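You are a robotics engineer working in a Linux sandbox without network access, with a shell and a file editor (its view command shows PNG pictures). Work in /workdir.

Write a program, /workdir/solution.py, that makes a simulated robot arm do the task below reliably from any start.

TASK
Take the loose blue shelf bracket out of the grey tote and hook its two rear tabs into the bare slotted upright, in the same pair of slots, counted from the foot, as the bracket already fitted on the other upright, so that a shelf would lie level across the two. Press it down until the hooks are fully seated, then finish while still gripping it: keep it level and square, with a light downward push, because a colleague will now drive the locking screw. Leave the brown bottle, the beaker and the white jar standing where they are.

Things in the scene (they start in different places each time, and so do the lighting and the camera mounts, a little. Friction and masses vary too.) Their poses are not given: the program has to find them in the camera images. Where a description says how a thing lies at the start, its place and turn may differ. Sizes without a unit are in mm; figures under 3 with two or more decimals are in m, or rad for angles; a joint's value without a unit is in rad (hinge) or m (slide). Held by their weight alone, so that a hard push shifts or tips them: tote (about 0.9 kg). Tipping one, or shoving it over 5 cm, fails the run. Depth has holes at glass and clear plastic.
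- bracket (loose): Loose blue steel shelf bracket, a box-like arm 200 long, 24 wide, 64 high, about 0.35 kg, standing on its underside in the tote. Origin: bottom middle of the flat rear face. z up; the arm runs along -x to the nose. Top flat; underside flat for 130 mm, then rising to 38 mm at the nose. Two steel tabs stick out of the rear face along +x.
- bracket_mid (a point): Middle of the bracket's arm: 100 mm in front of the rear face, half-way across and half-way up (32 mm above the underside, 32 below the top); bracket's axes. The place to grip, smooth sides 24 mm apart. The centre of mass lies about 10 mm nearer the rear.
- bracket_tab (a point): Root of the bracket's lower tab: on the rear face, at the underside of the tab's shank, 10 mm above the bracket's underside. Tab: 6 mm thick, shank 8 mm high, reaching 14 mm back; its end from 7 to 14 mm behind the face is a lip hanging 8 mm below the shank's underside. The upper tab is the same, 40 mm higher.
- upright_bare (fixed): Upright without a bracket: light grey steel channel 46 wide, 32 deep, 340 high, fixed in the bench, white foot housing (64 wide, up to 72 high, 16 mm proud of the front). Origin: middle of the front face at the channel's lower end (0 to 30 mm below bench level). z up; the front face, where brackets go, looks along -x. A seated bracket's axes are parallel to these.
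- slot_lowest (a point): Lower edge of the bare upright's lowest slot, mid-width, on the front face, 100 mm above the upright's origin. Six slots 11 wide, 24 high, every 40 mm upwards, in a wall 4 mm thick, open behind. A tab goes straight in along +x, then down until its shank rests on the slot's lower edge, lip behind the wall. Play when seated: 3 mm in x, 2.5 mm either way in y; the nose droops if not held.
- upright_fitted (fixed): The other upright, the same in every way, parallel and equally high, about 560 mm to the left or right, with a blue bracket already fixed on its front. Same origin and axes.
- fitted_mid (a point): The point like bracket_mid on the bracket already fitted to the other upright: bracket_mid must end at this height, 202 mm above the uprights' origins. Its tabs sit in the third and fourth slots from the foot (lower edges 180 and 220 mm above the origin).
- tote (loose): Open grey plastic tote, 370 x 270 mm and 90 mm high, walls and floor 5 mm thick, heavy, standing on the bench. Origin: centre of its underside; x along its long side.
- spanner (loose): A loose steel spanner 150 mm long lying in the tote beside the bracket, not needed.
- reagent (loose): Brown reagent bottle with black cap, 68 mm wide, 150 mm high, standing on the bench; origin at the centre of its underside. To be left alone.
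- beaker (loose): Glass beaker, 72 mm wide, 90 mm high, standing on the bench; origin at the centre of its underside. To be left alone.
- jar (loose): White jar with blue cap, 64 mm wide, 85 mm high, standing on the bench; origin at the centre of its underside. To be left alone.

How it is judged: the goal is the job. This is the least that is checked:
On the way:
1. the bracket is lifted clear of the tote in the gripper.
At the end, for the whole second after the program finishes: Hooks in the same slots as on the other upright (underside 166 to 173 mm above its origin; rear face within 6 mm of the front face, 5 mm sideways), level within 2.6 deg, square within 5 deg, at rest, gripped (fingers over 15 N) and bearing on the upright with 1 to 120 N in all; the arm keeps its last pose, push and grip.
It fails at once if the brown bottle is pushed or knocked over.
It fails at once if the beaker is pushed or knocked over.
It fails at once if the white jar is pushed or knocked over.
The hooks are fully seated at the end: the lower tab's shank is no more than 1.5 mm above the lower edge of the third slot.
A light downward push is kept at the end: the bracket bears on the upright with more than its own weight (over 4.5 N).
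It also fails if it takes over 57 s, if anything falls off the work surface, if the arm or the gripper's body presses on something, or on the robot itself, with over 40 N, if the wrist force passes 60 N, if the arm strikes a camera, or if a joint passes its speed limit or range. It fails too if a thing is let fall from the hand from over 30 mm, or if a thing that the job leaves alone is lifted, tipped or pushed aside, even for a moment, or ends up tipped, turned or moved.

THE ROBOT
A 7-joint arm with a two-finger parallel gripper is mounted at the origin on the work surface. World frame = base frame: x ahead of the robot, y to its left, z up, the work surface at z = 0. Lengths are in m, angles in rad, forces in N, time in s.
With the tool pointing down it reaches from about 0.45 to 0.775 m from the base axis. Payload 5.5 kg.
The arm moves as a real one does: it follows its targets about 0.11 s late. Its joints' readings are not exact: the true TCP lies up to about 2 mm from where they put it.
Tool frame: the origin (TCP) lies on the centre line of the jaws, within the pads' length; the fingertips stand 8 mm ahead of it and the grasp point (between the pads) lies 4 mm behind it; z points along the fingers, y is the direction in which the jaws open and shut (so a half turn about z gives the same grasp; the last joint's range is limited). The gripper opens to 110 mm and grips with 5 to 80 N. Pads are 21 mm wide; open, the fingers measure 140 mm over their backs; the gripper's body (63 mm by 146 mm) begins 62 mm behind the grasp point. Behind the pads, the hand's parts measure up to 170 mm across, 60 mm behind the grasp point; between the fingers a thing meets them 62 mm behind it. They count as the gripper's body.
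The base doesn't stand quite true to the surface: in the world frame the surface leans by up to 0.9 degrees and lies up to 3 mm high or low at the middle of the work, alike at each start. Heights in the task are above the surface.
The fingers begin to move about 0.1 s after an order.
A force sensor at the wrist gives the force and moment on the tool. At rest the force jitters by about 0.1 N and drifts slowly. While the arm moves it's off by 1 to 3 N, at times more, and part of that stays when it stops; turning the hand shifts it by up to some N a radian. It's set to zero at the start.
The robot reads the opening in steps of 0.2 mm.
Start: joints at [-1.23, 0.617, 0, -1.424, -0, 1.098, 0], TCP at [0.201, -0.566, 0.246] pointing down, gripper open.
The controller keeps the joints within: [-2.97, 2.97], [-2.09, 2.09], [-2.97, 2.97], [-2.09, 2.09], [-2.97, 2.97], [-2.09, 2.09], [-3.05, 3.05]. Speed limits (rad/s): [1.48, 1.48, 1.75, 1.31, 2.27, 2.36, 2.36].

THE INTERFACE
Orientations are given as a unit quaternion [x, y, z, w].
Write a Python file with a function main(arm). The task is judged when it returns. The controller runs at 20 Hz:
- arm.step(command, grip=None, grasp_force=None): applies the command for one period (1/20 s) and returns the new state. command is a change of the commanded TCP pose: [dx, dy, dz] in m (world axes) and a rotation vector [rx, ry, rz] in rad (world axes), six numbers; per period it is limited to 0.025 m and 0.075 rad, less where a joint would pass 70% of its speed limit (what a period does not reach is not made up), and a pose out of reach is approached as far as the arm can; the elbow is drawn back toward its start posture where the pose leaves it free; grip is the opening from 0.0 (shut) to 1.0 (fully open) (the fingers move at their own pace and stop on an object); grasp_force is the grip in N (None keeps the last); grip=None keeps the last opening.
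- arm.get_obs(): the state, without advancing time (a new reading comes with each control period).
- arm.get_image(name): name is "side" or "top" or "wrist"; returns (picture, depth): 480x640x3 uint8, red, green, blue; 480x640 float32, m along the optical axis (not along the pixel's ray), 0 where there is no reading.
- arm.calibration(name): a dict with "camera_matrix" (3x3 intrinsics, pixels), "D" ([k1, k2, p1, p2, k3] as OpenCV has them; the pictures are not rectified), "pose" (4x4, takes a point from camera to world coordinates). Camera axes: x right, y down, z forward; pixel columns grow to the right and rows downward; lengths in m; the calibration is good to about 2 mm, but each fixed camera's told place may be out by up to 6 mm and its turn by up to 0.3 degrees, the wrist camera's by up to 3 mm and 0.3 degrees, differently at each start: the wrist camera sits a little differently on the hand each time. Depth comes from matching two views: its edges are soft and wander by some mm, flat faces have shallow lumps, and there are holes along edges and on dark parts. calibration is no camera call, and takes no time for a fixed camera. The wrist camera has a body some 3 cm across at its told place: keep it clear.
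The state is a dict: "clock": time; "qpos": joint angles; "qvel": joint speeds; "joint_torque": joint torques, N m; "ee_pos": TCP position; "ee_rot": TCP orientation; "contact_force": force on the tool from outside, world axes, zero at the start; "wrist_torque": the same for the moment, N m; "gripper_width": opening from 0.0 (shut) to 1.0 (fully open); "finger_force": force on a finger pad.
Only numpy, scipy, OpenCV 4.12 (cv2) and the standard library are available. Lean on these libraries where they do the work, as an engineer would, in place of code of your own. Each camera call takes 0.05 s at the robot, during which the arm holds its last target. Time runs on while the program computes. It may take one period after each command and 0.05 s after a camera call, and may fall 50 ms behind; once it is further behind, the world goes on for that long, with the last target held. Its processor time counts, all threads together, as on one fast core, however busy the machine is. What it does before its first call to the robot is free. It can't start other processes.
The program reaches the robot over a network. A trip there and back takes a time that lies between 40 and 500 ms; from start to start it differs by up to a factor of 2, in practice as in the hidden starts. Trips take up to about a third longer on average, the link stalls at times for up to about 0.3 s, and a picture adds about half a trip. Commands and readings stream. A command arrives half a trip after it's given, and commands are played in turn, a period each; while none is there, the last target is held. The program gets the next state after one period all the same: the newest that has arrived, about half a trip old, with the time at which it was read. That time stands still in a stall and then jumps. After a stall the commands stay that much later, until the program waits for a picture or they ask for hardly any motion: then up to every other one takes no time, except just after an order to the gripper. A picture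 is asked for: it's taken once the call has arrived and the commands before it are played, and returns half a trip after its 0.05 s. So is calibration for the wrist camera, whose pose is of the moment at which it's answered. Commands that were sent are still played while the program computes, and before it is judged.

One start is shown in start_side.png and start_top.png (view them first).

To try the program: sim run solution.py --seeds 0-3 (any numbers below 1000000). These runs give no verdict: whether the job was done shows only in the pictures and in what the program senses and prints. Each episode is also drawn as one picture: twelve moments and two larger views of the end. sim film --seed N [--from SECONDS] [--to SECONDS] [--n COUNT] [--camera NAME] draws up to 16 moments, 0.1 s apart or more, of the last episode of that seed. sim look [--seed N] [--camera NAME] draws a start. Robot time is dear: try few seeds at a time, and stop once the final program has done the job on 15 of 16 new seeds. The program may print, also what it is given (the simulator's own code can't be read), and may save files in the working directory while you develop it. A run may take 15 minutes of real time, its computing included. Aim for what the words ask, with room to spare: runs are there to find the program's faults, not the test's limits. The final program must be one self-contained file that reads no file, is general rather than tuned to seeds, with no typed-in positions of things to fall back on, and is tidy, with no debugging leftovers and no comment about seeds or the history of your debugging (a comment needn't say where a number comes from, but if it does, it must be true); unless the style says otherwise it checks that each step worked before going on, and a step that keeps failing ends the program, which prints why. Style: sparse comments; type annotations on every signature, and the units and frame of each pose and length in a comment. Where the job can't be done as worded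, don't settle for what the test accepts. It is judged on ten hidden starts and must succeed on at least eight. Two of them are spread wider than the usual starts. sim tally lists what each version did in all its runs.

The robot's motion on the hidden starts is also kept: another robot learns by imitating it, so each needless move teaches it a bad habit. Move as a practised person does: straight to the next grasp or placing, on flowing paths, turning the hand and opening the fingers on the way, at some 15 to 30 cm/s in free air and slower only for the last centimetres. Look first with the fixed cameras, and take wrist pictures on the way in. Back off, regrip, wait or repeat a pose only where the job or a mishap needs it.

View /workdir/start_side.png

View /workdir/start_top.png

```bash
cd /workdir; ls -la; sim --help; sim run --help; sim look --help; nproc; python3 -c "import matplotlib; print('mpl')"
```

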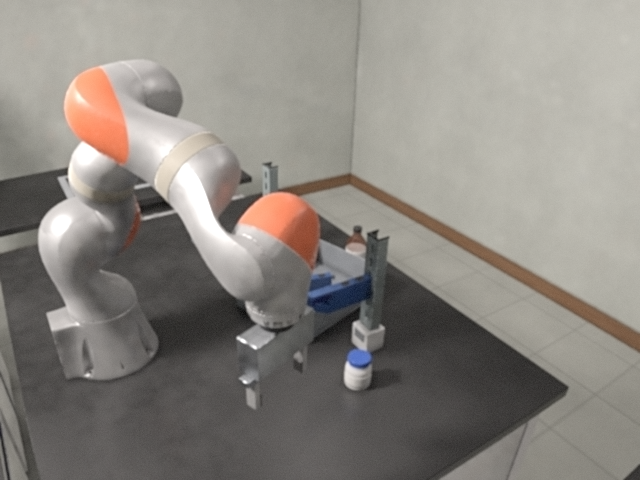

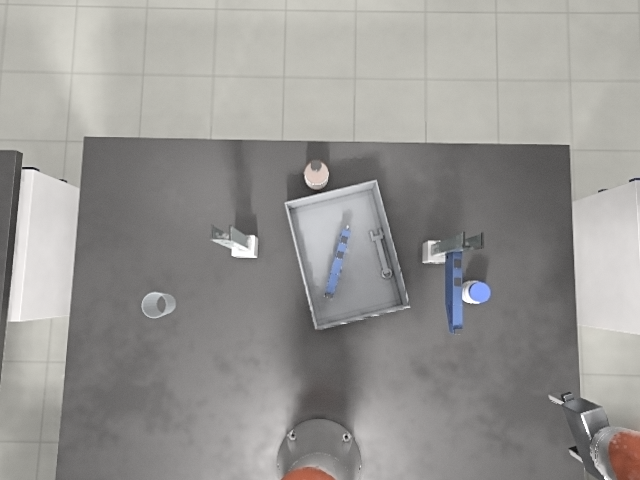

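```text
total 704
drwxr-xr-x  3 agent agent   4096 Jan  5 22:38 .
drwxr-xr-x 23 root  root    4096 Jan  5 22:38 ..
drwxr-xr-x  2 agent agent   4096 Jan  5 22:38 pics
-rw-r--r--  1 agent agent 373593 Jan  1  1970 start_side.png
-rw-r--r--  1 agent agent 329752 Jan  1  1970 start_top.png
usage: sim [-h] {run,look,film,tally} ...

positional arguments:
  {run,look,film,tally}

options:
  -h, --help            show this help message and exit
usage: sim run [-h] [--seeds SEEDS] [--film] program

positional arguments:
  program

options:
  -h, --help     show this help message and exit
  --seeds SEEDS
  --film
usage: sim look [-h] [--seed SEED] [--camera CAMERA]

options:
  -h, --help       show this help message and exit
  --seed SEED
  --camera CAMERA
4
Traceback (most recent call last):
  File "<string>", line 1, in <module>
    import matplotlib; print('mpl')
    ^^^^^^^^^^^^^^^^^
ModuleNotFoundError: No module named 'matplotlib'
```

```bash
cd /workdir; mkdir -p data; cat > cap.py <<'E'
import numpy as np, pickle, time, os
def main(arm):
    d={'obs':arm.get_obs()}
    for n in ('top','side','wrist'):
        d[n]=(arm.get_image(n),arm.calibration(n)); print(n,arm.get_obs()['clock'])
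    k=len(os.listdir('/workdir/data'))
    key='%.5f'%d['top'][1]['pose'][0][3]
    pickle.dump(d,open(f'/workdir/data/cap_{key}.pkl','wb'))
    np.set_printoptions(precision=4,suppress=True)
    print(key,d['obs'])
    for n in ('top','side','wrist'): print(n,d[n][1])
E
time sim run cap.py --seeds 0-1; ls data pics
```

```text
seed 0: ran (1.97 s)
  peaks (forces smoothed over 0.04 s; joint_speed as a share of its limit): {'wrist_N': 0.03, 'joint_speed': 0.0}
  printed:
    top 0.1333
    side 0.3583
    wrist 0.6333
    0.47854 {'clock': 0.0, 'qpos': array([-1.23  ,  0.6173,  0.    , -1.4244, -0.    ,  1.0982,  0.    ]), 'qvel': array([-0.0009, -0.0002, -0.0011, -0.0001,  0.0007,  0.0014,  0.    ]), 'joint_torque': array([ -0.3344, -60.6009,  -0.7174,  24.5106,  -0.6631,   0.0387,
             0.0144]), 'ee_pos': array([ 0.2006, -0.5655,  0.2455]), 'ee_rot': array([ 0.577 ,  0.8168, -0.0005,  0.0007]), 'contact_force': array([0., 0., 0.]), 'wrist_torque': array([-0.0019, -0.0012, -0.0029]), 'finger_force': 0.0, 'gripper_width': 1.0007601809954751}
    top {'camera_matrix': array([[423.0059,   0.    , 317.3077],
           [  0.    , 423.0059, 242.1479],
           [  0.    ,   0.    ,   1.    ]]), 'D': array([0.0179, 0.    , 0.    , 0.    , 0.    ]), 'pose': array([[-0.0074, -0.9907,  0.1362,  0.4785],
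           [-0.9999,  0.0058, -0.0123,  0.0018],
           [ 0.0114, -0.1363, -0.9906,  1.2513],
           [ 0.    ,  0.    ,  0.    ,  1.    ]])}
    side {'camera_matrix': array([[526.2442,   0.    , 315.3789],
           [  0.    , 526.2442, 250.8093],
           [  0.    ,   0.    ,   1.    ]]), 'D': array([-0.1245,  0.    ,  0.    ,  0.    ,  0.    ]), 'pose': array([[ 0.8487, -0.2467,  0.4678, -0.1297],
           [-0.5284, -0.43  ,  0.7321, -1.2083],
           [ 0.0206, -0.8685, -0.4953,  0.9286],
           [ 0.    ,  0.    ,  0.    ,  1.    ]])}
    wrist {'camera_matrix': array([[399.124 ,   0.    , 319.8393],
           [  0.    , 399.124 , 236.934 ],
           [  0.    ,   0.    ,   1.    ]]), 'D': array([-0.0809,  0.    ,  0.    ,  0.    ,  0.    ]), 'pose': array([[-0.9423, -0.3184, -0.1032,  0.2079],
           [-0.3347,  0.8968,  0.2893, -0.6474],
           [ 0.0004,  0.3072, -0.9517,  0.3751],
           [ 0.    ,  0.    ,  0.    ,  1.    ]])}
seed 1: ran (1.8 s)
  peaks (forces smoothed over 0.04 s; joint_speed as a share of its limit): {'wrist_N': 0.03, 'joint_speed': 0.0}
  printed:
    top 0.1083
    side 0.25
    wrist 0.475
    0.46085 {'clock': 0.0, 'qpos': array([-1.23  ,  0.6173,  0.    , -1.4244,  0.    ,  1.0983, -0.    ]), 'qvel': array([-0.0007,  0.0002,  0.0008,  0.0008,  0.0008,  0.0007,  0.0003]), 'joint_torque': array([ -0.3323, -60.5853,  -0.7098,  24.5292,  -0.6492,   0.0447,
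             0.0142]), 'ee_pos': array([ 0.2005, -0.5655,  0.2455]), 'ee_rot': array([ 0.577 ,  0.8168, -0.0004,  0.0006]), 'contact_force': array([0., 0., 0.]), 'wrist_torque': array([ 0.0029, -0.0065,  0.0019]), 'finger_force': 0.0, 'gripper_width': 1.0007601809954751}
    top {'camera_matrix': array([[423.0059,   0.    , 317.3077],
           [  0.    , 423.0059, 242.1479],
           [  0.    ,   0.    ,   1.    ]]), 'D': array([0.0179, 0.    , 0.    , 0.    , 0.    ]), 'pose': array([[-0.02  , -0.9892,  0.1452,  0.4608],
           [-0.9998,  0.019 , -0.0087,  0.0125],
           [ 0.0059, -0.1454, -0.9894,  1.2721],
           [ 0.    ,  0.    ,  0.    ,  1.    ]])}
    side {'camera_matrix': array([[526.2442,   0.    , 315.3789],
           [  0.    , 526.2442, 250.8093],
           [  0.    ,   0.    ,   1.    ]]), 'D': array([-0.1245,  0.    ,  0.    ,  0.    ,  0.    ]), 'pose': array([[ 0.8389, -0.282 ,  0.4656, -0.1303],
           [-0.5443, -0.4176,  0.7276, -1.1938],
           [-0.0107, -0.8638, -0.5038,  0.9428],
           [ 0.    ,  0.    ,  0.    ,  1.    ]])}
    wrist {'camera_matrix': array([[399.124 ,   0.    , 319.8393],
           [  0.    , 399.124 , 236.934 ],
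           [  0.    ,   0.    ,   1.    ]]), 'D': array([-0.0809,  0.    ,  0.    ,  0.    ,  0.    ]), 'pose': array([[-0.9423, -0.3184, -0.1032,  0.2079],
           [-0.3347,  0.8968,  0.2893, -0.6474],
           [ 0.0004,  0.3072, -0.9517,  0.3751],
           [ 0.    ,  0.    ,  0.    ,  1.    ]])}
2 run
data:
cap_0.46085.pkl
cap_0.47854.pkl

pics:

real	0m4.112s
user	0m0.027s
sys	0m0.012s
```

```bash
cd /workdir; sed -i '/print(key/d;/for n in .*print(n,d/d' cap.py; sed -i 's/    np.set_printoptions.*/    print(key)/' cap.py; sim run cap.py --seeds 2-13 | grep -v -e peaks -e side -e wrist | paste - - - ; cat > v.py <<'E'
import pickle,glob,cv2,numpy as np,os
fs=sorted(glob.glob('data/cap*'),key=os.path.getmtime)
ims=[pickle.load(open(f,'rb'))['top'][0][0][90:420,70:570,::-1] for f in fs][:12]
cv2.imwrite('a.png',np.vstack([np.hstack(ims[i:i+3]) for i in range(0,12,3)]))
d=pickle.load(open('data/cap_0.47854.pkl','rb'))
o=[]
for n,lo,hi in(('top',.85,1.35),('wrist',0.05,.5)):
    im,de=d[n][0]
    c=cv2.applyColorMap(np.uint8(np.clip((de-lo)/(hi-lo),0,1)*255),cv2.COLORMAP_TURBO);c[de==0]=0
    o.append(np.hstack([im[...,::-1],c]))
cv2.imwrite('b.png',np.vstack(o))
E
python3 v.py
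```

View /workdir/a.png

View /workdir/b.png

```text
seed 2: ran (2.07 s)	  printed:	    top 0.225
    0.47223	seed 3: ran (2.07 s)	  printed:
    top 0.1583	    0.48525	seed 4: ran (1.8 s)
  printed:	    top 0.1167	    0.46187
seed 5: ran (2.15 s)	  printed:	    top 0.1167
    0.47088	seed 6: ran (1.81 s)	  printed:
    top 0.1083	    0.49802	seed 7: ran (1.95 s)
  printed:	    top 0.1333	    0.45779
seed 8: ran (1.94 s)	  printed:	    top 0.1417
    0.49284	seed 9: ran (1.84 s)	  printed:
    top 0.1083	    0.47117	seed 10: ran (2.0 s)
  printed:	    top 0.15	    0.49756
seed 11: ran (2.13 s)	  printed:	    top 0.175
    0.46771	seed 12: ran (2.04 s)	  printed:
    top 0.1417	    0.48050	seed 13: ran (1.87 s)
  printed:	    top 0.1083	    0.49507
12 run
```

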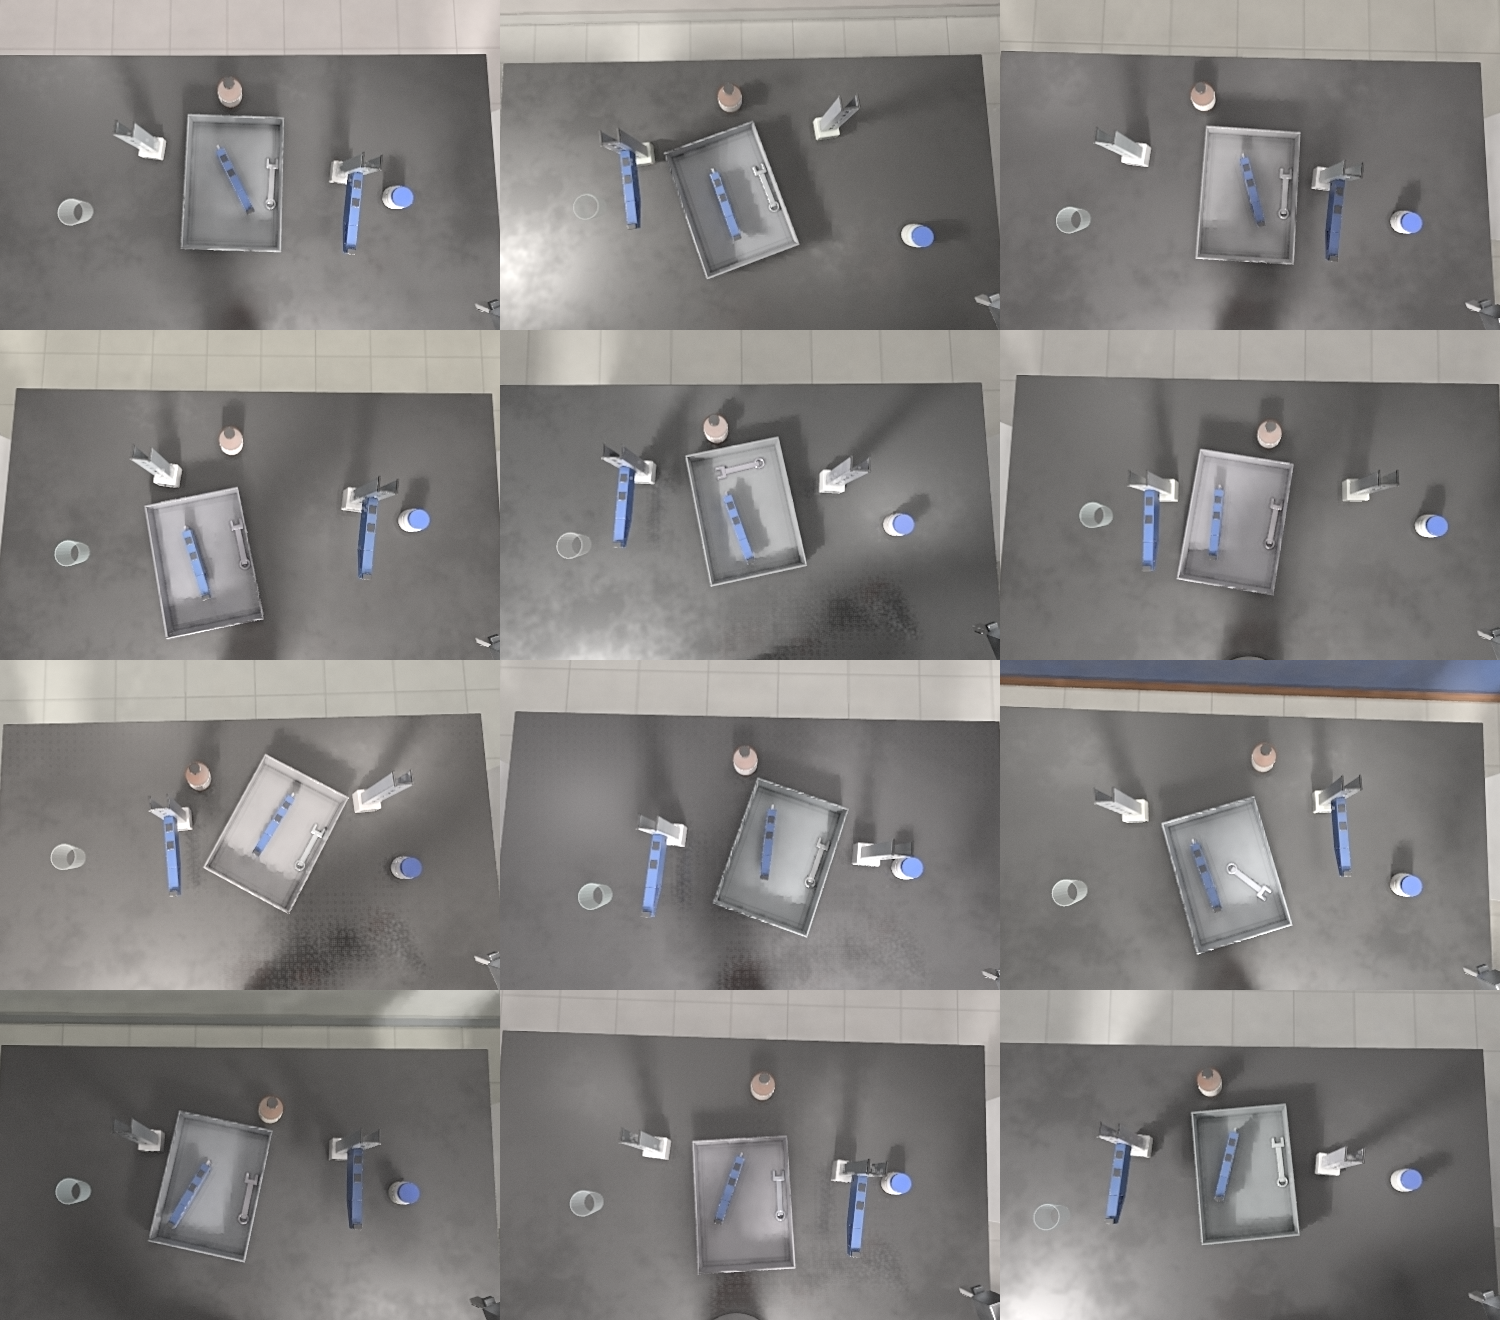

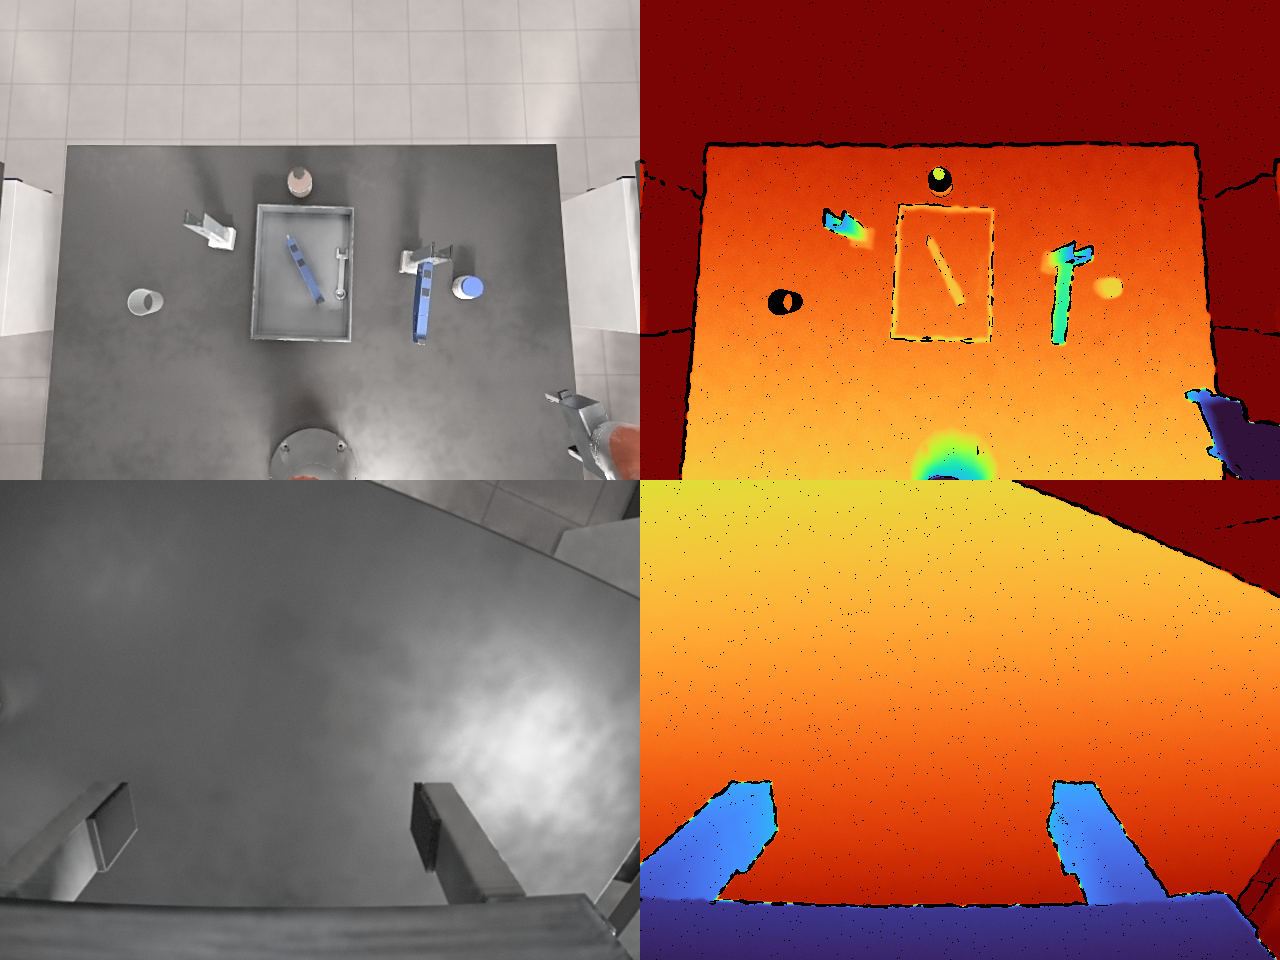

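```bash
cd /workdir; cat > v2.py <<'E'
import pickle,glob,cv2,numpy as np,os
from scipy import ndimage as ndi
np.set_printoptions(precision=3,suppress=True,linewidth=200)
fs=sorted(glob.glob('data/cap*'),key=os.path.getmtime)
def cloud(de,c):
    u,v=np.meshgrid(np.arange(640.),np.arange(480.))
    r=cv2.undistortPoints(np.dstack([u,v]).reshape(-1,1,2),c['camera_matrix'],c['D']).reshape(480,640,2)
    p=np.dstack([r,np.ones((480,640))])*de[...,None]
    return p@c['pose'][:3,:3].T+c['pose'][:3,3]
tiles=[]
for i,f in enumerate(fs):
    d=pickle.load(open(f,'rb'));(im,de),c=d['top'];P=cloud(de,c)
    ok=(de>0)&(P[...,0]>.2)&(P[...,0]<.95)&(abs(P[...,1])<.5)
    q=P[ok&(abs(P[...,2])<.025)]
    for t in(.01,.004,.003):
        A=np.c_[q[:,:2],np.ones(len(q))];k=np.linalg.lstsq(A,q[:,2],rcond=None)[0];r=q[:,2]-A@k;q=q[abs(r)<t]
    H=P[...,2]-P[...,:2]@k[:2]-k[2]
    print(i,'plane deg',np.degrees(k[:2]),'z',round(k[0]*.6+k[2],4),r.std().round(4))
    hsv=cv2.cvtColor(im,cv2.COLOR_RGB2HSV);b=(hsv[...,0]>100)&(hsv[...,0]<125)&(hsv[...,1]>70)&(hsv[...,2]>30)
    L,n=ndi.label(ndi.binary_closing(b,np.ones((5,5))))
    for j in range(1,n+1):
        m=(L==j)&ok
        if m.sum()<100:continue
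        h=np.percentile(H[m],75);p=P[m&(abs(H-h)<.008)][:,:2];cc=p.mean(0);ax=np.linalg.svd(p-cc,full_matrices=False)[2];ax[0]*=np.sign(ax[0,0])
        print('   blue',m.sum(),cc,'h',round(h,4),'yaw',np.degrees(np.arctan2(ax[0,1],ax[0,0])).round(1),np.ptp((p-cc)@ax.T,axis=0))
    L,n=ndi.label(ndi.binary_dilation(ok&(H>.25)&(H<.36),iterations=3))
    cs=[]
    for j in range(1,n+1):
        m=(L==j)&ok&(H>.25)
        if m.sum()<30 or P[m][:,0].mean()<.35:continue
        cs.append(np.median(P[m],axis=0));print('   tall',m.sum(),np.percentile(P[m][:,0],[3,97]),np.percentile(P[m][:,1],[3,97]),np.percentile(H[m],97).round(4))
    if len(cs)==2:
        e=cs[0]-cs[1];print('   line',np.degrees(np.arctan(-e[0]/e[1])).round(1))
    if i<2:
        cm=cv2.applyColorMap(np.uint8(np.clip(H/.35,0,1)*255),cv2.COLORMAP_TURBO);cm[de==0]=0
        tiles+= [cv2.resize(x[170:350,150:480],None,fx=3,fy=3,interpolation=cv2.INTER_NEAREST) for x in (im[...,::-1],cm)]
cv2.imwrite('a.png',np.vstack([np.hstack(tiles[:2]),np.hstack(tiles[2:])]))
E
python3 v2.py
```

View /workdir/a.png

```text
0 plane deg [ 0.495 -0.462] z 0.002 0.0021
   blue 825 [ 0.463 -0.267] h 0.2037 yaw -8.0 [0.19  0.025]
   blue 239 [0.528 0.007] h 0.07 yaw 25.4 [0.096 0.018]
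   blue 359 [ 0.512 -0.434] h 0.085 yaw -80.7 [0.049 0.044]
   tall 278 [0.644 0.678] [0.244 0.289] 0.3061
   tall 257 [0.567 0.6  ] [-0.313 -0.263] 0.3068
   line -7.9
1 plane deg [ 0.391 -0.219] z -0.0065 0.0021
   blue 777 [0.529 0.3  ] h 0.2078 yaw 8.3 [0.194 0.024]
   blue 252 [0.452 0.056] h 0.0676 yaw 18.0 [0.096 0.018]
   blue 315 [ 0.393 -0.476] h 0.0867 yaw 76.6 [0.052 0.048]
   tall 265 [0.695 0.731] [-0.263 -0.214] 0.3109
   tall 274 [0.629 0.66 ] [0.296 0.349] 0.3109
   line 7.0
2 plane deg [ 0.677 -0.523] z 0.0035 0.0021
   blue 201 [ 0.497 -0.037] h 0.07 yaw 17.4 [0.092 0.017]
   blue 614 [ 0.433 -0.222] h 0.2273 yaw -7.2 [0.144 0.023]
   blue 302 [ 0.453 -0.471] h 0.0848 yaw 54.8 [0.053 0.051]
   tall 392 [0.618 0.65 ] [0.29  0.343] 0.3315
   tall 304 [0.557 0.584] [-0.265 -0.213] 0.33
   line -6.6
3 plane deg [ 0.313 -0.477] z -0.0085 0.0021
   blue 787 [ 0.472 -0.291] h 0.2326 yaw -6.2 [0.189 0.024]
   blue 284 [ 0.54  -0.472] h 0.0863 yaw -87.4 [0.054 0.04 ]
   blue 298 [0.375 0.135] h 0.0692 yaw 18.4 [0.098 0.022]
   tall 367 [0.647 0.685] [0.224 0.272] 0.3363
   tall 387 [0.581 0.616] [-0.335 -0.283] 0.3363
   line -7.2
4 plane deg [ 0.474 -0.515] z -0.006 0.0021
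   blue 903 [0.554 0.303] h 0.2189 yaw -3.1 [0.195 0.027]
   blue 298 [ 0.503 -0.441] h 0.0844 yaw 67.0 [0.053 0.046]
   blue 280 [0.465 0.004] h 0.0691 yaw 18.8 [0.103 0.02 ]
   tall 326 [0.654 0.685] [0.277 0.329] 0.3246
   tall 290 [0.619 0.649] [-0.288 -0.236] 0.3225
   line -3.8
5 plane deg [ 0.447 -0.73 ] z 0.0024 0.0021
   blue 770 [0.472 0.251] h 0.2268 yaw 2.1 [0.188 0.023]
   blue 269 [0.461 0.105] h 0.068 yaw -5.2 [0.096 0.02 ]
   tall 258 [0.578 0.605] [0.234 0.284] 0.3279
   tall 307 [0.593 0.621] [-0.327 -0.277] 0.3324
   line 1.6
6 plane deg [ 0.561 -0.602] z -0.0019 0.0021
   blue 191 [ 0.577 -0.057] h 0.0687 yaw -34.5 [0.093 0.018]
   blue 530 [0.504 0.184] h 0.2215 yaw 2.7 [0.142 0.024]
   blue 306 [ 0.48  -0.455] h 0.0857 yaw 89.2 [0.054 0.047]
   tall 338 [0.66  0.696] [-0.384 -0.338] 0.326
   tall 241 [0.621 0.654] [0.174 0.224] 0.3236
   line 4.7
7 plane deg [ 0.656 -0.642] z -0.003 0.0021
   blue 790 [0.452 0.234] h 0.2266 yaw -5.4 [0.186 0.026]
   blue 238 [ 0.512 -0.045] h 0.0682 yaw -7.0 [0.096 0.019]
   blue 335 [ 0.495 -0.44 ] h 0.0856 yaw -85.1 [0.052 0.046]
   tall 263 [0.552 0.583] [0.204 0.259] 0.3272
   tall 342 [0.513 0.54 ] [-0.355 -0.305] 0.3303
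   line -4.1
8 plane deg [ 0.47  -0.519] z -0.0021 0.0021
   blue 696 [ 0.544 -0.255] h 0.2131 yaw 4.5 [0.189 0.025]
   blue 192 [0.419 0.078] h 0.0701 yaw 21.8 [0.093 0.018]
   blue 253 [ 0.44  -0.478] h 0.0862 yaw -35.8 [0.048 0.045]
   tall 279 [0.663 0.696] [-0.273 -0.227] 0.3158
   tall 343 [0.62  0.655] [0.285 0.339] 0.3187
   line 4.4
9 plane deg [ 0.531 -0.785] z -0.0003 0.0021
   blue 495 [ 0.487 -0.282] h 0.2146 yaw -1.3 [0.133 0.02 ]
   blue 308 [ 0.505 -0.459] h 0.0857 yaw 55.4 [0.05  0.045]
   blue 211 [0.459 0.167] h 0.07 yaw -29.0 [0.095 0.017]
   tall 269 [0.632 0.661] [0.25  0.296] 0.3161
   tall 271 [0.615 0.643] [-0.311 -0.261] 0.3181
   line -2.0
10 plane deg [ 0.345 -0.35 ] z 0.0037 0.0021
   blue 317 [ 0.508 -0.448] h 0.0845 yaw -71.7 [0.051 0.045]
   blue 779 [ 0.421 -0.286] h 0.2269 yaw -5.6 [0.188 0.023]
   blue 183 [0.444 0.043] h 0.069 yaw -18.3 [0.093 0.015]
   tall 264 [0.579 0.609] [0.226 0.276] 0.3281
   tall 305 [0.522 0.553] [-0.328 -0.277] 0.3302
   line -6.0
11 plane deg [ 0.66  -0.348] z -0.0005 0.0021
   blue 817 [0.507 0.316] h 0.2089 yaw -5.9 [0.187 0.024]
   blue 271 [0.535 0.057] h 0.0707 yaw -11.2 [0.095 0.019]
   blue 310 [ 0.533 -0.469] h 0.0844 yaw -40.0 [0.054 0.047]
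   tall 310 [0.612 0.647] [0.285 0.336] 0.3119
   tall 235 [0.562 0.591] [-0.27  -0.224] 0.3089
   line -5.8
12 plane deg [ 0.213 -0.691] z -0.0045 0.0021
   blue 348 [ 0.529 -0.448] h 0.0849 yaw -76.6 [0.057 0.048]
   blue 196 [ 0.424 -0.013] h 0.0691 yaw 1.1 [0.09  0.017]
   blue 912 [ 0.308 -0.327] h 0.2205 yaw -7.2 [0.188 0.025]
   tall 194 [0.489 0.517] [0.183 0.232] 0.3218
   tall 385 [0.417 0.448] [-0.378 -0.321] 0.325
   line -6.9
13 plane deg [ 0.643 -0.511] z 0.0011 0.0021
   blue 911 [0.465 0.335] h 0.2271 yaw -5.0 [0.186 0.026]
   blue 346 [ 0.495 -0.432] h 0.085 yaw 74.5 [0.051 0.046]
   blue 205 [0.481 0.05 ] h 0.067 yaw -10.0 [0.094 0.019]
   tall 311 [0.57  0.599] [0.306 0.357] 0.3313
   tall 196 [0.535 0.562] [-0.252 -0.206] 0.3307
   line -3.9
```

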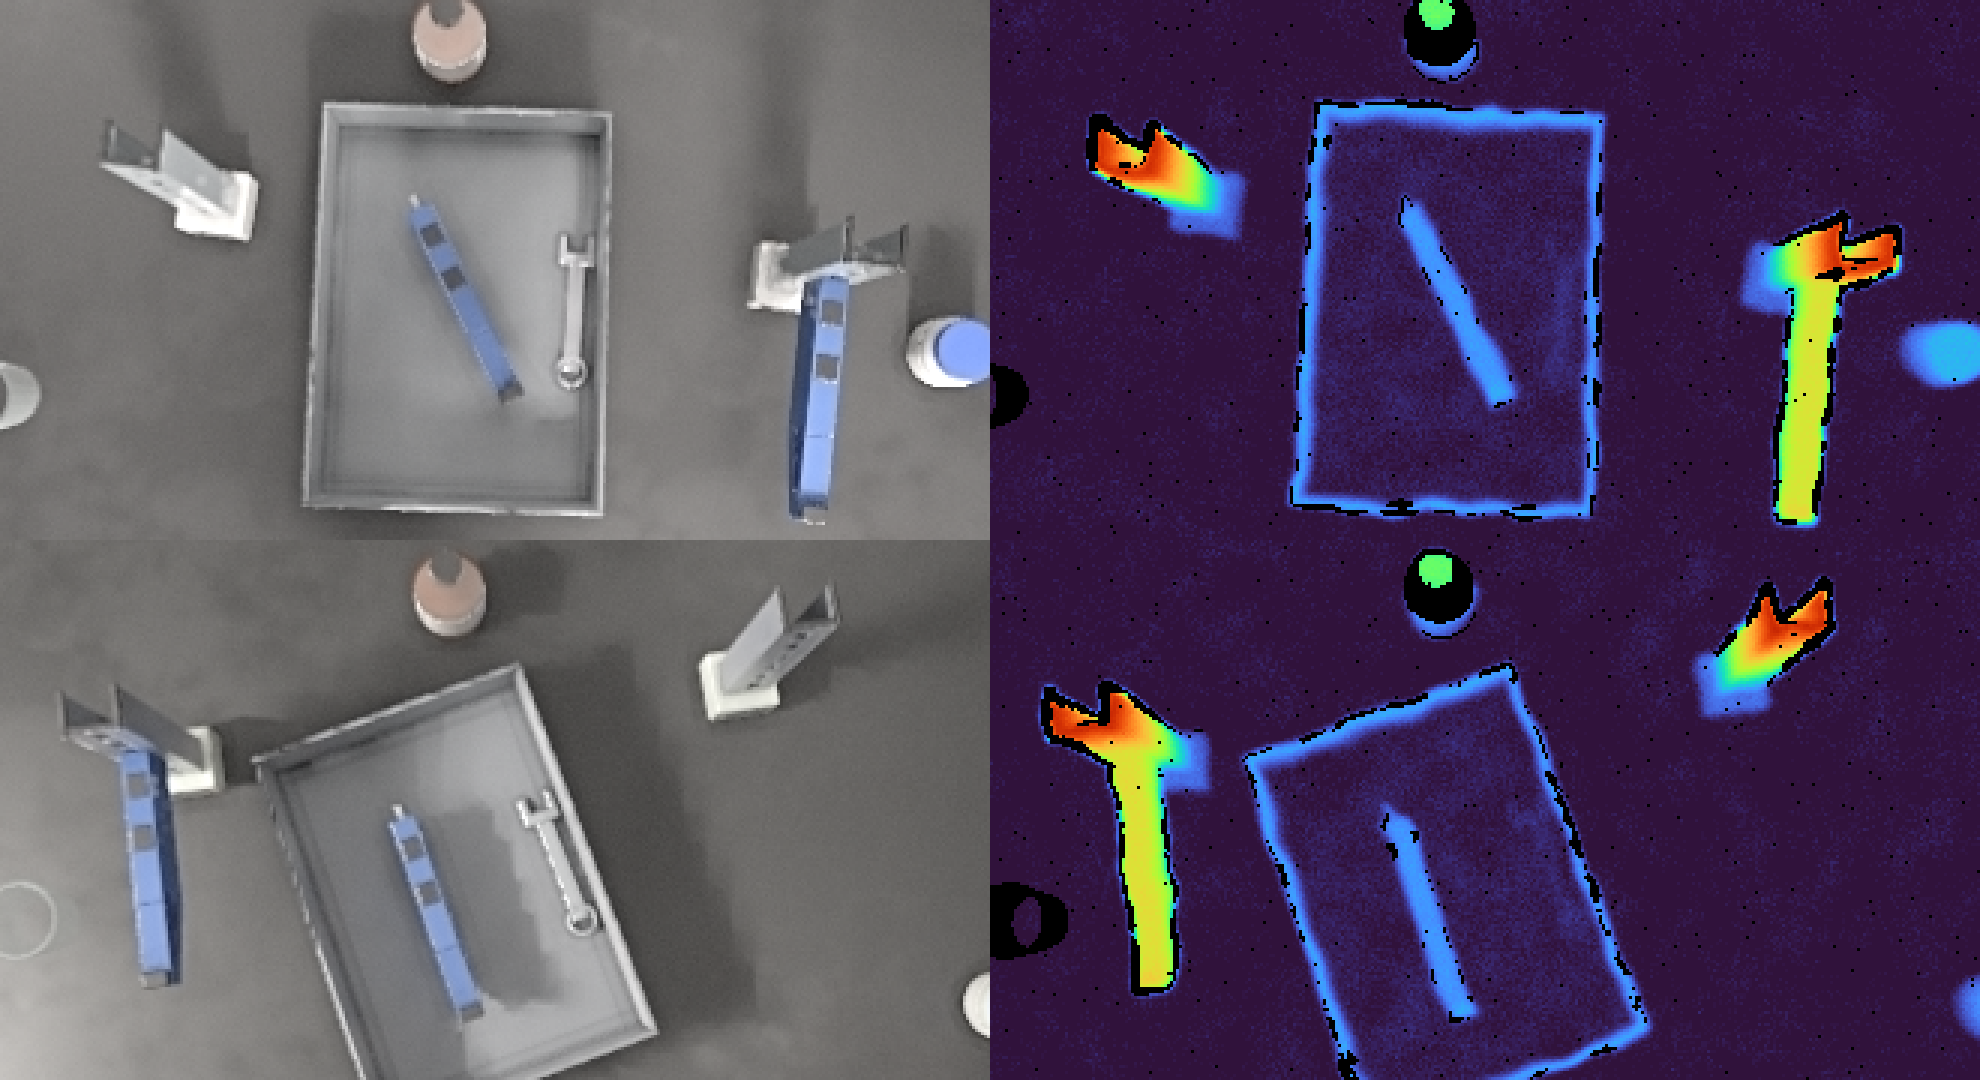

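```bash
cd /workdir; cat > p1.py <<'E'
"""Hook the loose shelf bracket into the bare upright and hold it pressed down.

Lengths are in m, angles in rad, forces in N, times in s. A pose is a 4x4 matrix that takes
points from a thing's own frame to the world frame, unless its comment names another frame.
"""
from dataclasses import dataclass
from itertools import product
from typing import Any, Callable, Optional, Sequence

import cv2
import numpy as np
from scipy import ndimage
from scipy.interpolate import BPoly
from scipy.optimize import least_squares
from scipy.spatial import cKDTree
from scipy.spatial.transform import Rotation

Array = np.ndarray

PERIOD = 0.05  # s
FULL_OPENING = 0.110  # m, between the pads
SHOULDER = np.array([0.0, 0.0, 0.36])  # m, world frame
WRIST = np.array([0.0, 0.0, -0.276])  # m, tool frame
MIN_FOLD = 0.422  # m, shoulder to wrist with the elbow just short of its limit
CAMERA_ROOM = 0.028  # m, from the wrist camera's centre to the upright's face

# m, bracket frame
LENGTH, WIDTH, HEIGHT = 0.200, 0.024, 0.064
TAB_REACH = 0.014
GRIP_X, GRIP_Z = -0.090, 0.043

# m, upright frame
POST_WIDTH, POST_DEPTH, POST_HEIGHT = 0.046, 0.032, 0.340
POST_SPACING = 0.560
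SLOT_WIDTH, SLOT_HEIGHT = 0.011, 0.024
SLOT_EDGES = 0.100 + 0.040 * np.arange(6)
SEAT_Z = 0.170  # the seated bracket's underside
ENTRY_LIFT = 0.012  # above the seat, the tabs are then centred in the slots
STANDOFF = 0.024  # rear face to front face where the straight entry begins

LEAN = np.radians(20)  # of the hand from plumb, fingers toward the upright
SPEED = 0.28  # m/s in free air
ACCELERATION = 0.7  # m/s^2
TURN_RATE = 0.7  # rad/s
GRIP_FORCE = 80.0
PUSH = 8.0  # N, of the bracket on the upright at the end


class Failure(Exception):
    """A step did not work; the message says why."""


# ---------------------------------------------------------------- geometry

def pose(position: Sequence[float] = (0, 0, 0), rotvec: Sequence[float] = (0, 0, 0)) -> Array:
    """Pose from a position (m) and a rotation vector (rad), both in the parent frame."""
    result = np.eye(4)
    result[:3, :3] = Rotation.from_rotvec(rotvec).as_matrix()
    result[:3, 3] = position
    return result


def apply(frame: Array, points: Array) -> Array:
    """Points (m) taken from the frame to its parent."""
    return points @ frame[:3, :3].T + frame[:3, 3]


def within(frame: Array, points: Array) -> Array:
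    """Points (m) taken from the frame's parent to the frame."""
    return (points - frame[:3, 3]) @ frame[:3, :3]


def turn_between(start: Array, end: Array) -> Array:
    """Rotation vector (rad, world axes) from one pose to another."""
    return Rotation.from_matrix(end[:3, :3] @ start[:3, :3].T).as_rotvec()


def lattice(*axes: Sequence[float]) -> Array:
    return np.array(list(product(*axes)), float)


def fit_plane(points: Array, tolerances: Sequence[float]) -> Array:
    """(a, b, c) of z = a x + b y + c in the points' frame, shedding outliers; all in m."""
    design = np.c_[points[:, :2], np.ones(len(points))]
    plane = np.array([0.0, 0.0, np.median(points[:, 2])])
    for tolerance in tolerances:
        near = np.abs(points[:, 2] - design @ plane) < tolerance
        plane = np.linalg.lstsq(design[near], points[near, 2], rcond=None)[0]
    return plane


# ---------------------------------------------------------------- pictures

@dataclass
class View:
    colour: Array
    depth: Array  # m, along the optical axis
    matrix: Array
    distortion: Array
    camera: Array  # pose

    def cloud(self, stride: int) -> tuple[Array, Array]:
        """Points (m, world frame) of the pixels that have depth, and which of them are blue."""
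        rows, cols = (stride * i for i in np.nonzero(self.depth[::stride, ::stride]))
        pixels = np.c_[cols, rows].astype(np.float32)[:, None]
        rays = cv2.undistortPoints(pixels, self.matrix, self.distortion)[:, 0]
        points = np.c_[rays, np.ones(len(rays))] * self.depth[rows, cols, None]
        hsv = cv2.cvtColor(self.colour, cv2.COLOR_RGB2HSV)
        blue = cv2.inRange(hsv, (98, 60, 30), (128, 255, 255))
        return apply(self.camera, points), blue[rows, cols] > 0

    def project(self, points: Array) -> Array:
        """Pixels (column, row) of points (m, world frame)."""
        local = within(self.camera, points).reshape(-1, 3)
        pixels = cv2.projectPoints(local, np.zeros(3), np.zeros(3), self.matrix, self.distortion)[0]
        return pixels.reshape(*points.shape[:-1], 2)


@dataclass
class Scene:
    bracket: Array  # pose of the loose bracket
    upright: Array  # pose of the bare upright
    obstacles: cKDTree  # m, world frame


def clusters(points: Array, cell: float) -> list[Array]:
    """Index sets of the points (m) that hang together seen from above, on a grid of cell (m)."""
    if not len(points):
        return []
    cells = ((points[:, :2] - points[:, :2].min(0)) / cell).astype(int)
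    grid = np.zeros(cells.max(0) + 1, bool)
    grid[tuple(cells.T)] = True
    labels, count = ndimage.label(grid, np.ones((3, 3)))
    return [np.flatnonzero(labels[tuple(cells.T)] == i + 1) for i in range(count)]


def find_bar(points: Array, blue: Array, low: float, high: float) -> Array:
    """Pose of the bracket whose top is between two heights; points and all in m, bench frame."""
    layer = (points[:, 2] > low) & (points[:, 2] < high)
    paint = points[layer & blue]
    for members in sorted(clusters(paint, 0.022), key=len, reverse=True):
        top = np.median(paint[members, 2])
        bar = paint[members][np.abs(paint[members, 2] - top) < 0.008]
        if len(bar) < 80:
            continue
        dx, dy, x, y = cv2.fitLine(bar[:, :2].astype(np.float32), cv2.DIST_L2, 0, 0.01, 0.01).ravel()
        frame = pose((x, y, top), (0, 0, np.arctan2(dy * np.sign(dx), abs(dx))))
        local = within(frame, bar)
        nose, rear = np.percentile(local[:, 0], [0.5, 99.5])
        if 0.7 * LENGTH < rear - nose < 1.15 * LENGTH and local[:, 1].std() < WIDTH / 2:
            return frame @ pose(((nose + rear + LENGTH) / 2, 0, -HEIGHT))
    raise Failure(f"no blue bracket seen between {low:.2f} and {high:.2f} m above the bench")


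def face_tabs(bracket: Array, points: Array, blue: Array) -> Array:
    """The pose, turned round if need be: the top's dark marks lie in the rear half (m, bench frame)."""
    x, y, z = within(bracket, points[blue]).T
    middle = (np.abs(y) < WIDTH / 2) & (np.abs(z - HEIGHT) < 0.012)
    nose, rear = np.histogram(x[middle], [-0.9 * LENGTH, -0.5 * LENGTH, -0.1 * LENGTH])[0]
    return bracket @ pose((-LENGTH, 0, 0), (0, 0, np.pi)) if rear > 1.15 * nose else bracket


def find_upright(points: Array, fitted: Array) -> Array:
    """Pose of the bare upright, given the fitted bracket's; points and all in m, bench frame."""
    origin = fitted @ pose((0, 0, -SEAT_Z))
    local = within(origin, points)
    heads = local[(local[:, 2] > SEAT_Z + HEIGHT + 0.03) & (local[:, 2] < POST_HEIGHT + 0.015)
                  & (np.abs(local[:, 0]) < 0.12)]
    fronts = []
    for members in clusters(heads, 0.012):
        low, high = np.percentile(heads[members], [3, 97], axis=0)
        if len(members) > 40 and abs(high[1] - low[1] - POST_WIDTH) < 0.025:
            fronts.append(np.array([low[0], (low[1] + high[1]) / 2, 0.0]))
    near = [front for front in fronts if abs(front[1]) < 0.03]
    far = [front for front in fronts if abs(abs(front[1]) - POST_SPACING) < 0.08]
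    if len(near) != 1 or len(far) != 1:
        raise Failure("the two uprights were not both seen")
    across = far[0] - near[0]
    return origin @ pose(far[0], (0, 0, -np.arctan(across[0] / across[1])))


def survey(view: View, hand: Array) -> Scene:
    """The rough layout from the top camera; hand is the TCP's position (m, world frame)."""
    points, blue = view.cloud(1)
    radius = np.hypot(points[:, 0], points[:, 1])
    work = (points[:, 0] > 0.15) & (radius > 0.2) & (radius < 0.95) & (np.abs(points[:, 1]) < 0.6)
    work &= (points[:, 2] > -0.04) & (points[:, 2] < POST_HEIGHT + 0.03)
    work &= np.linalg.norm(points[:, :2] - hand[:2], axis=1) > 0.12
    points, blue = points[work], blue[work]
    a, b, c = fit_plane(points[::7], (0.015, 0.005, 0.003))
    bench = pose((0, 0, c), (b, -a, 0))
    points = within(bench, points)
    raised = points[:, 2] > 0.045
    points, blue = points[raised], blue[raised]

    loose = face_tabs(find_bar(points, blue, HEIGHT - 0.008, HEIGHT + 0.014), points, blue)
    fitted = find_bar(points, blue, SEAT_Z + HEIGHT - 0.045, SEAT_Z + HEIGHT + 0.015)
    upright = find_upright(points, fitted)

    x, y, _ = within(loose, points).T
    others = points[(np.abs(y) > WIDTH) | (np.abs(x + LENGTH / 2) > LENGTH / 2 + 0.025)]
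    post = lattice((0, POST_DEPTH), (-POST_WIDTH / 2, 0, POST_WIDTH / 2), np.linspace(0, POST_HEIGHT, 24))
    solid = np.vstack([others, apply(upright, post), apply(fitted, post - (0, 0, SEAT_Z))])
    solid = solid[np.unique((solid / 0.01).astype(int), axis=0, return_index=True)[1]]
    return Scene(bench @ loose, bench @ upright, cKDTree(apply(bench, solid)))

E
cat > p3.py <<'E'

# ---------------------------------------------------------------- planning

# Spheres (x, y, z, radius; m) that stand for the hand, in the tool frame, and the bracket, in its own.
HAND = np.vstack([lattice([0], (-0.03, 0.03), (-0.005, -0.035), [0.016]),
                  lattice((-0.014, 0.014), np.linspace(-0.066, 0.066, 5), (-0.082, -0.125), [0.02]),
                  lattice([0], [0], [-0.175], [0.055]),
                  lattice([0], [0], [-0.265], [0.085]),
                  lattice([-0.08], [-0.02], [-0.13], [0.02])])
BRACKET = lattice(np.linspace(-0.19, 0.0, 8), [0], (0.012, 0.052), [0.015])


def shortfall(poses: Array, spheres: Array, obstacles: cKDTree, margin: float) -> Array:
    """For each tool pose, by how much (m) it misses the margin (m) to obstacles or the arm's reach."""
    centres = np.einsum("nij,kj->nki", poses[:, :3, :3], spheres[:, :3]) + poses[:, None, :3, 3]
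    gaps = obstacles.query(centres, distance_upper_bound=spheres[:, 3].max() + margin)[0] - spheres[:, 3]
    return np.maximum(margin - gaps.min(1), 0) + overfold(poses)


def overfold(poses: Array) -> Array:
    """By how much (m) tool poses bring the wrist too near the shoulder."""
    wrists = poses[..., :3, :3] @ WRIST + poses[..., :3, 3]
    return np.maximum(MIN_FOLD - np.linalg.norm(wrists - SHOULDER, axis=-1), 0)


def bracket_at(upright: Array, gap: float, lift: float, side: float = 0.0) -> Array:
    """Bracket pose before, above and beside its seat (m, upright's axes)."""
    return upright @ pose((-gap, side, SEAT_Z + lift))


def choose_grip(scene: Scene, mount: Array) -> Array:
    """Tool pose in the bracket frame; mount is the wrist camera's pose in the tool frame.

    Leaning back takes the camera away from the upright and shows it the slots, so the hand
    leans as far as the reach and the surroundings allow.
    """
    grips = []
    for lean in np.linspace(LEAN, -LEAN / 2, 16):
        grip = pose((0, 0, GRIP_Z), (0, np.pi - lean, 0))
        grip[0, 3] = min(GRIP_X, -(grip @ mount)[0, 3] - CAMERA_ROOM)
        grips.append(grip)
    grips = np.array(grips)
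    faults = shortfall(scene.bracket @ grips, HAND, scene.obstacles, 0.008)
    for place in (scene.bracket, bracket_at(scene.upright, STANDOFF, ENTRY_LIFT)):
        faults += 5 * overfold(place @ pose((-0.008, 0, 0)) @ grips)
    return grips[np.argmin(faults)]


def curve(start: Array, controls: Sequence[Array], end: Array, count: int = 120) -> Array:
    """Evenly spaced tool poses on a Bezier curve with the given inner control points (m, world frame)."""
    nodes = np.array([start[:3, 3], *controls, end[:3, 3]])
    dense = BPoly(nodes[:, None], [0, 1])(np.linspace(0, 1, 4 * count))
    run = np.r_[0, np.cumsum(np.linalg.norm(np.diff(dense, axis=0), axis=1))]
    share = np.linspace(0, 1, count)
    poses = np.tile(np.eye(4), (count, 1, 1))
    poses[:, :3, 3] = np.transpose([np.interp(share * run[-1], run, axis) for axis in dense.T])
    turns = np.outer(share ** 2 * (3 - 2 * share), turn_between(start, end))
    poses[:, :3, :3] = Rotation.from_rotvec(turns).as_matrix() @ start[:3, :3]
    return poses


def strides(path: Array) -> Array:
    """Distances (m) between the successive poses of a path."""
    return np.linalg.norm(np.diff(path[:, :3, 3], axis=0), axis=1)


def clear_curve(start: Array, options: Sequence[Sequence[Array]], end: Array, spheres: Array,
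                obstacles: cKDTree) -> Array:
    """Of the curves with the given control points (m, world frame), the shortest that keeps clear."""
    paths = [curve(start, controls, end, 32) for controls in options]
    lengths = [strides(path).sum() for path in paths]
    best, least = 0, np.inf
    for index in np.argsort(lengths):
        if lengths[index] >= least:
            break
        cost = lengths[index] * (1 + 2e4 * np.mean(shortfall(paths[index], spheres, obstacles, 0.03) ** 2))
        if cost < least:
            best, least = index, cost
    return curve(start, options[best], end)


def plan_reach(start: Array, hover: Array, scene: Scene) -> Array:
    """Tool path that arches over what stands in the way and comes down on the hover pose."""
    a, b = start[:3, 3], hover[:3, 3]
    options = [(a + 0.3 * (b - a) + (out, 0, rise), b + lead * (a - b) + (0, 0, drop))
               for out, rise, lead, drop in product((0, 0.08), (0.03, 0.12, 0.22, 0.3), (0, 0.15), (0.12, 0.22, 0.34))]
    return clear_curve(start, options, hover, HAND, scene.obstacles)


def plan_carry(start: Array, grip: Array, scene: Scene) -> Array:
    """Tool path up out of the tote to where the wrist camera sees the slots; grip: tool in bracket frame."""
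    for lift in np.arange(0.045, 0.22, 0.01):
        lookout = bracket_at(scene.upright, 0.055, lift) @ pose(grip[:3, 3], (0, np.pi - LEAN, 0))
        if overfold(lookout) == 0:
            break
    a, b, back = start[:3, 3], lookout[:3, 3], -scene.upright[:3, 0]
    options = [(a + (0, 0, 0.6 * rise), a + (0, 0, rise), (a + b) / 2 + (0, 0, (b[2] - a[2]) / 2 + arch) + swing * back)
               for rise, arch, swing in product((0.14, 0.2, 0.28), (0, 0.06), (-0.05, 0, 0.06, 0.14, 0.24))]
    load = np.c_[within(grip, BRACKET[:, :3]), BRACKET[:, 3]]
    return clear_curve(start, options, lookout, np.vstack([HAND, load]), scene.obstacles)


# ---------------------------------------------------------------- the robot

class Robot:
    def __init__(self, arm: Any) -> None:
        self.arm = arm
        self.lens = arm.calibration("wrist")
        self.state = arm.get_obs()
        self.target = self.tool()  # the commanded tool pose
        self.mount = np.linalg.inv(self.target) @ self.lens["pose"]  # wrist camera, tool frame

    def tool(self) -> Array:
        """The measured tool pose."""
        return pose(self.state["ee_pos"], Rotation.from_quat(self.state["ee_rot"]).as_rotvec())

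    def force(self) -> Array:
        """Force on the tool (N, world axes)."""
        return np.asarray(self.state["contact_force"])

    def opening(self) -> float:
        """Distance (m) between the pads."""
        return self.state["gripper_width"] * FULL_OPENING

    def step(self, target: Array, opening: Optional[float] = None) -> None:
        """Command a tool pose, and perhaps an opening (m), for one period."""
        command = np.r_[target[:3, 3] - self.target[:3, 3], turn_between(self.target, target)]
        if opening is None:
            self.state = self.arm.step(command)
        else:
            self.state = self.arm.step(command, opening / FULL_OPENING, GRIP_FORCE)
        self.target = target

    def follow(self, path: Array, speed: Any = SPEED, opening: Optional[float] = None,
               stop: Optional[Callable[[], bool]] = None) -> bool:
        """Run along tool poses from rest to rest; speed (m/s) may be per pose. True if stop() ended it."""
        rotations = Rotation.from_matrix(path[:, :3, :3])
        turns = (rotations[1:] * rotations[:-1].inv()).as_rotvec()
        lengths = np.maximum(strides(path), 1e-9)
        limit = np.broadcast_to(speed, len(path)).copy()
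        limit[1:] = np.minimum(limit[1:], TURN_RATE * lengths / (np.linalg.norm(turns, axis=1) + 1e-12))
        limit[[0, -1]] = 0
        run = np.r_[0, np.cumsum(lengths)]
        pace = np.sqrt(np.min(limit ** 2 + 2 * ACCELERATION * np.abs(run[:, None] - run), axis=1))
        times = np.r_[0, np.cumsum(2 * lengths / (pace[1:] + pace[:-1]))]
        ticks = np.linspace(0, times[-1], int(np.ceil(times[-1] / PERIOD)) + 1)[1:]
        for place in np.interp(ticks, times, np.arange(len(path))):
            index = min(int(place), len(path) - 2)
            share = place - index
            target = pose(rotvec=share * turns[index]) @ path[index]
            target[:3, 3] = (1 - share) * path[index, :3, 3] + share * path[index + 1, :3, 3]
            self.step(target, opening)
            opening = None
            if stop is not None and stop():
                return True
        return False

    def overview(self) -> View:
        lens = self.arm.calibration("top")
        return View(*self.arm.get_image("top"), lens["camera_matrix"], np.asarray(lens["D"]), lens["pose"])

    def close_up(self) -> View:
        """A wrist picture, once the arm has caught up with its target."""
        for _ in range(3):
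            self.step(self.target)
        colour, depth = self.arm.get_image("wrist")
        self.state = self.arm.get_obs()
        return View(colour, depth, self.lens["camera_matrix"], np.asarray(self.lens["D"]), self.tool() @ self.mount)

E
cat > t1.py <<'E'
import pickle,glob,os,time
exec(open('p1.py').read()+open('p3.py').read())
np.set_printoptions(precision=3,suppress=True,linewidth=200)
yaw=lambda T:round(np.degrees(np.arctan2(T[1,0],T[0,0])),1)
for i,f in enumerate(sorted(glob.glob('data/cap*'),key=os.path.getmtime)):
    d=pickle.load(open(f,'rb'));c=d['top'][1];o=d['obs']
    T=pose(o['ee_pos'],Rotation.from_quat(o['ee_rot']).as_rotvec());M=np.linalg.inv(T)@d['wrist'][1]['pose']
    t=time.time();s=survey(View(*d['top'][0],c['camera_matrix'],c['D'],c['pose']),o['ee_pos']);t1=time.time()
    g=choose_grip(s,M);p=plan_reach(T,pose((0,0,.09))@s.bracket@g,s);t2=time.time();q=plan_carry(s.bracket@g,g,s);t3=time.time()
    load=np.vstack([HAND,np.c_[within(g, BRACKET[:, :3]), BRACKET[:, 3]]])
    print(i,s.bracket[:3,3],yaw(s.bracket),s.upright[:3,3],yaw(s.upright),'lean',np.degrees(np.arcsin(g[0,2])).round(),g[0,3].round(3),'reach',np.array([strides(p).sum(),p[:,2,3].max(),shortfall(p,HAND,s.obstacles,.03).max(),overfold(p).max()]),'carry',np.array([strides(q).sum(),q[:,2,3].max(),q[-1,2,3],shortfall(q[15:],load,s.obstacles,.03).max(),overfold(q).max()]),np.diff([t,t1,t2,t3]))
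E
python3 t1.py
```

```text
0 [0.656 0.07  0.005] 26.7 [ 0.647  0.267 -0.031] -8.0 lean 20.0 -0.09 reach [0.745 0.287 0.    0.   ] carry [0.373 0.225 0.225 0.002 0.   ] [0.128 0.022 0.015]
1 [ 0.588  0.099 -0.005] 17.7 [ 0.7   -0.243 -0.032] 6.9 lean 16.0 -0.09 reach [0.762 0.28  0.    0.   ] carry [0.436 0.225 0.225 0.    0.   ] [0.096 0.025 0.014]
2 [0.635 0.    0.008] 15.4 [ 0.624  0.316 -0.008] -6.5 lean 20.0 -0.09 reach [0.702 0.281 0.    0.   ] carry [0.467 0.248 0.248 0.    0.   ] [0.09  0.026 0.014]
3 [ 0.509  0.183 -0.007] 20.0 [ 0.651  0.248 -0.015] -7.0 lean 0.0 -0.108 reach [0.834 0.303 0.    0.   ] carry [0.287 0.242 0.242 0.001 0.001] [0.084 0.037 0.019]
4 [ 0.599  0.049 -0.004] 19.1 [ 0.622 -0.263 -0.021] -3.6 lean 18.0 -0.09 reach [0.706 0.246 0.    0.   ] carry [0.387 0.236 0.236 0.    0.   ] [0.089 0.02  0.015]
5 [0.604 0.092 0.003] -4.7 [ 0.595 -0.307 -0.003] 1.6 lean 20.0 -0.09 reach [0.809 0.272 0.001 0.001] carry [0.519 0.254 0.254 0.001 0.   ] [0.084 0.033 0.033]
6 [ 0.696 -0.14   0.003] -34.8 [ 0.664 -0.365 -0.012] 4.0 lean 20.0 -0.09 reach [0.664 0.246 0.    0.   ] carry [0.413 0.244 0.244 0.    0.   ] [0.089 0.017 0.015]
7 [ 0.654 -0.06   0.001] -5.7 [ 0.517 -0.332 -0.01 ] -4.0 lean 20.0 -0.09 reach [0.659 0.245 0.    0.   ] carry [0.44  0.246 0.246 0.01  0.   ] [0.084 0.017 0.072]
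8 [ 0.549  0.13  -0.   ] 22.5 [ 0.622  0.308 -0.028] 4.5 lean 8.0 -0.09 reach [0.769 0.282 0.    0.   ] carry [0.32  0.229 0.229 0.    0.   ] [0.089 0.025 0.016]
9 [0.583 0.097 0.002] -29.1 [ 0.635  0.269 -0.025] -1.8 lean 20.0 -0.09 reach [0.844 0.312 0.    0.   ] carry [0.266 0.231 0.231 0.    0.   ] [0.086 0.027 0.016]
10 [0.58  0.    0.007] -17.3 [ 0.582  0.251 -0.007] -5.8 lean 14.0 -0.09 reach [0.71  0.287 0.002 0.002] carry [0.364 0.249 0.249 0.003 0.   ] [0.089 0.023 0.014]
11 [0.675 0.027 0.005] -11.9 [ 0.567 -0.247 -0.026] -5.1 lean 20.0 -0.09 reach [0.748 0.247 0.    0.   ] carry [0.438 0.26  0.26  0.007 0.001] [0.085 0.017 0.03 ]
Traceback (most recent call last):
  File "/workdir/t1.py", line 8, in <module>
    t=time.time();s=survey(View(*d['top'][0],c['camera_matrix'],c['D'],c['pose']),o['ee_pos']);t1=time.time()
                    ~~~~~~^^^^^^^^^^^^^^^^^^^^^^^^^^^^^^^^^^^^^^^^^^^^^^^^^^^^^^^^^^^^^^^^^^^^
  File "<string>", line 198, in survey
  File "<string>", line 177, in find_upright
Failure: the two uprights were not both seen
```

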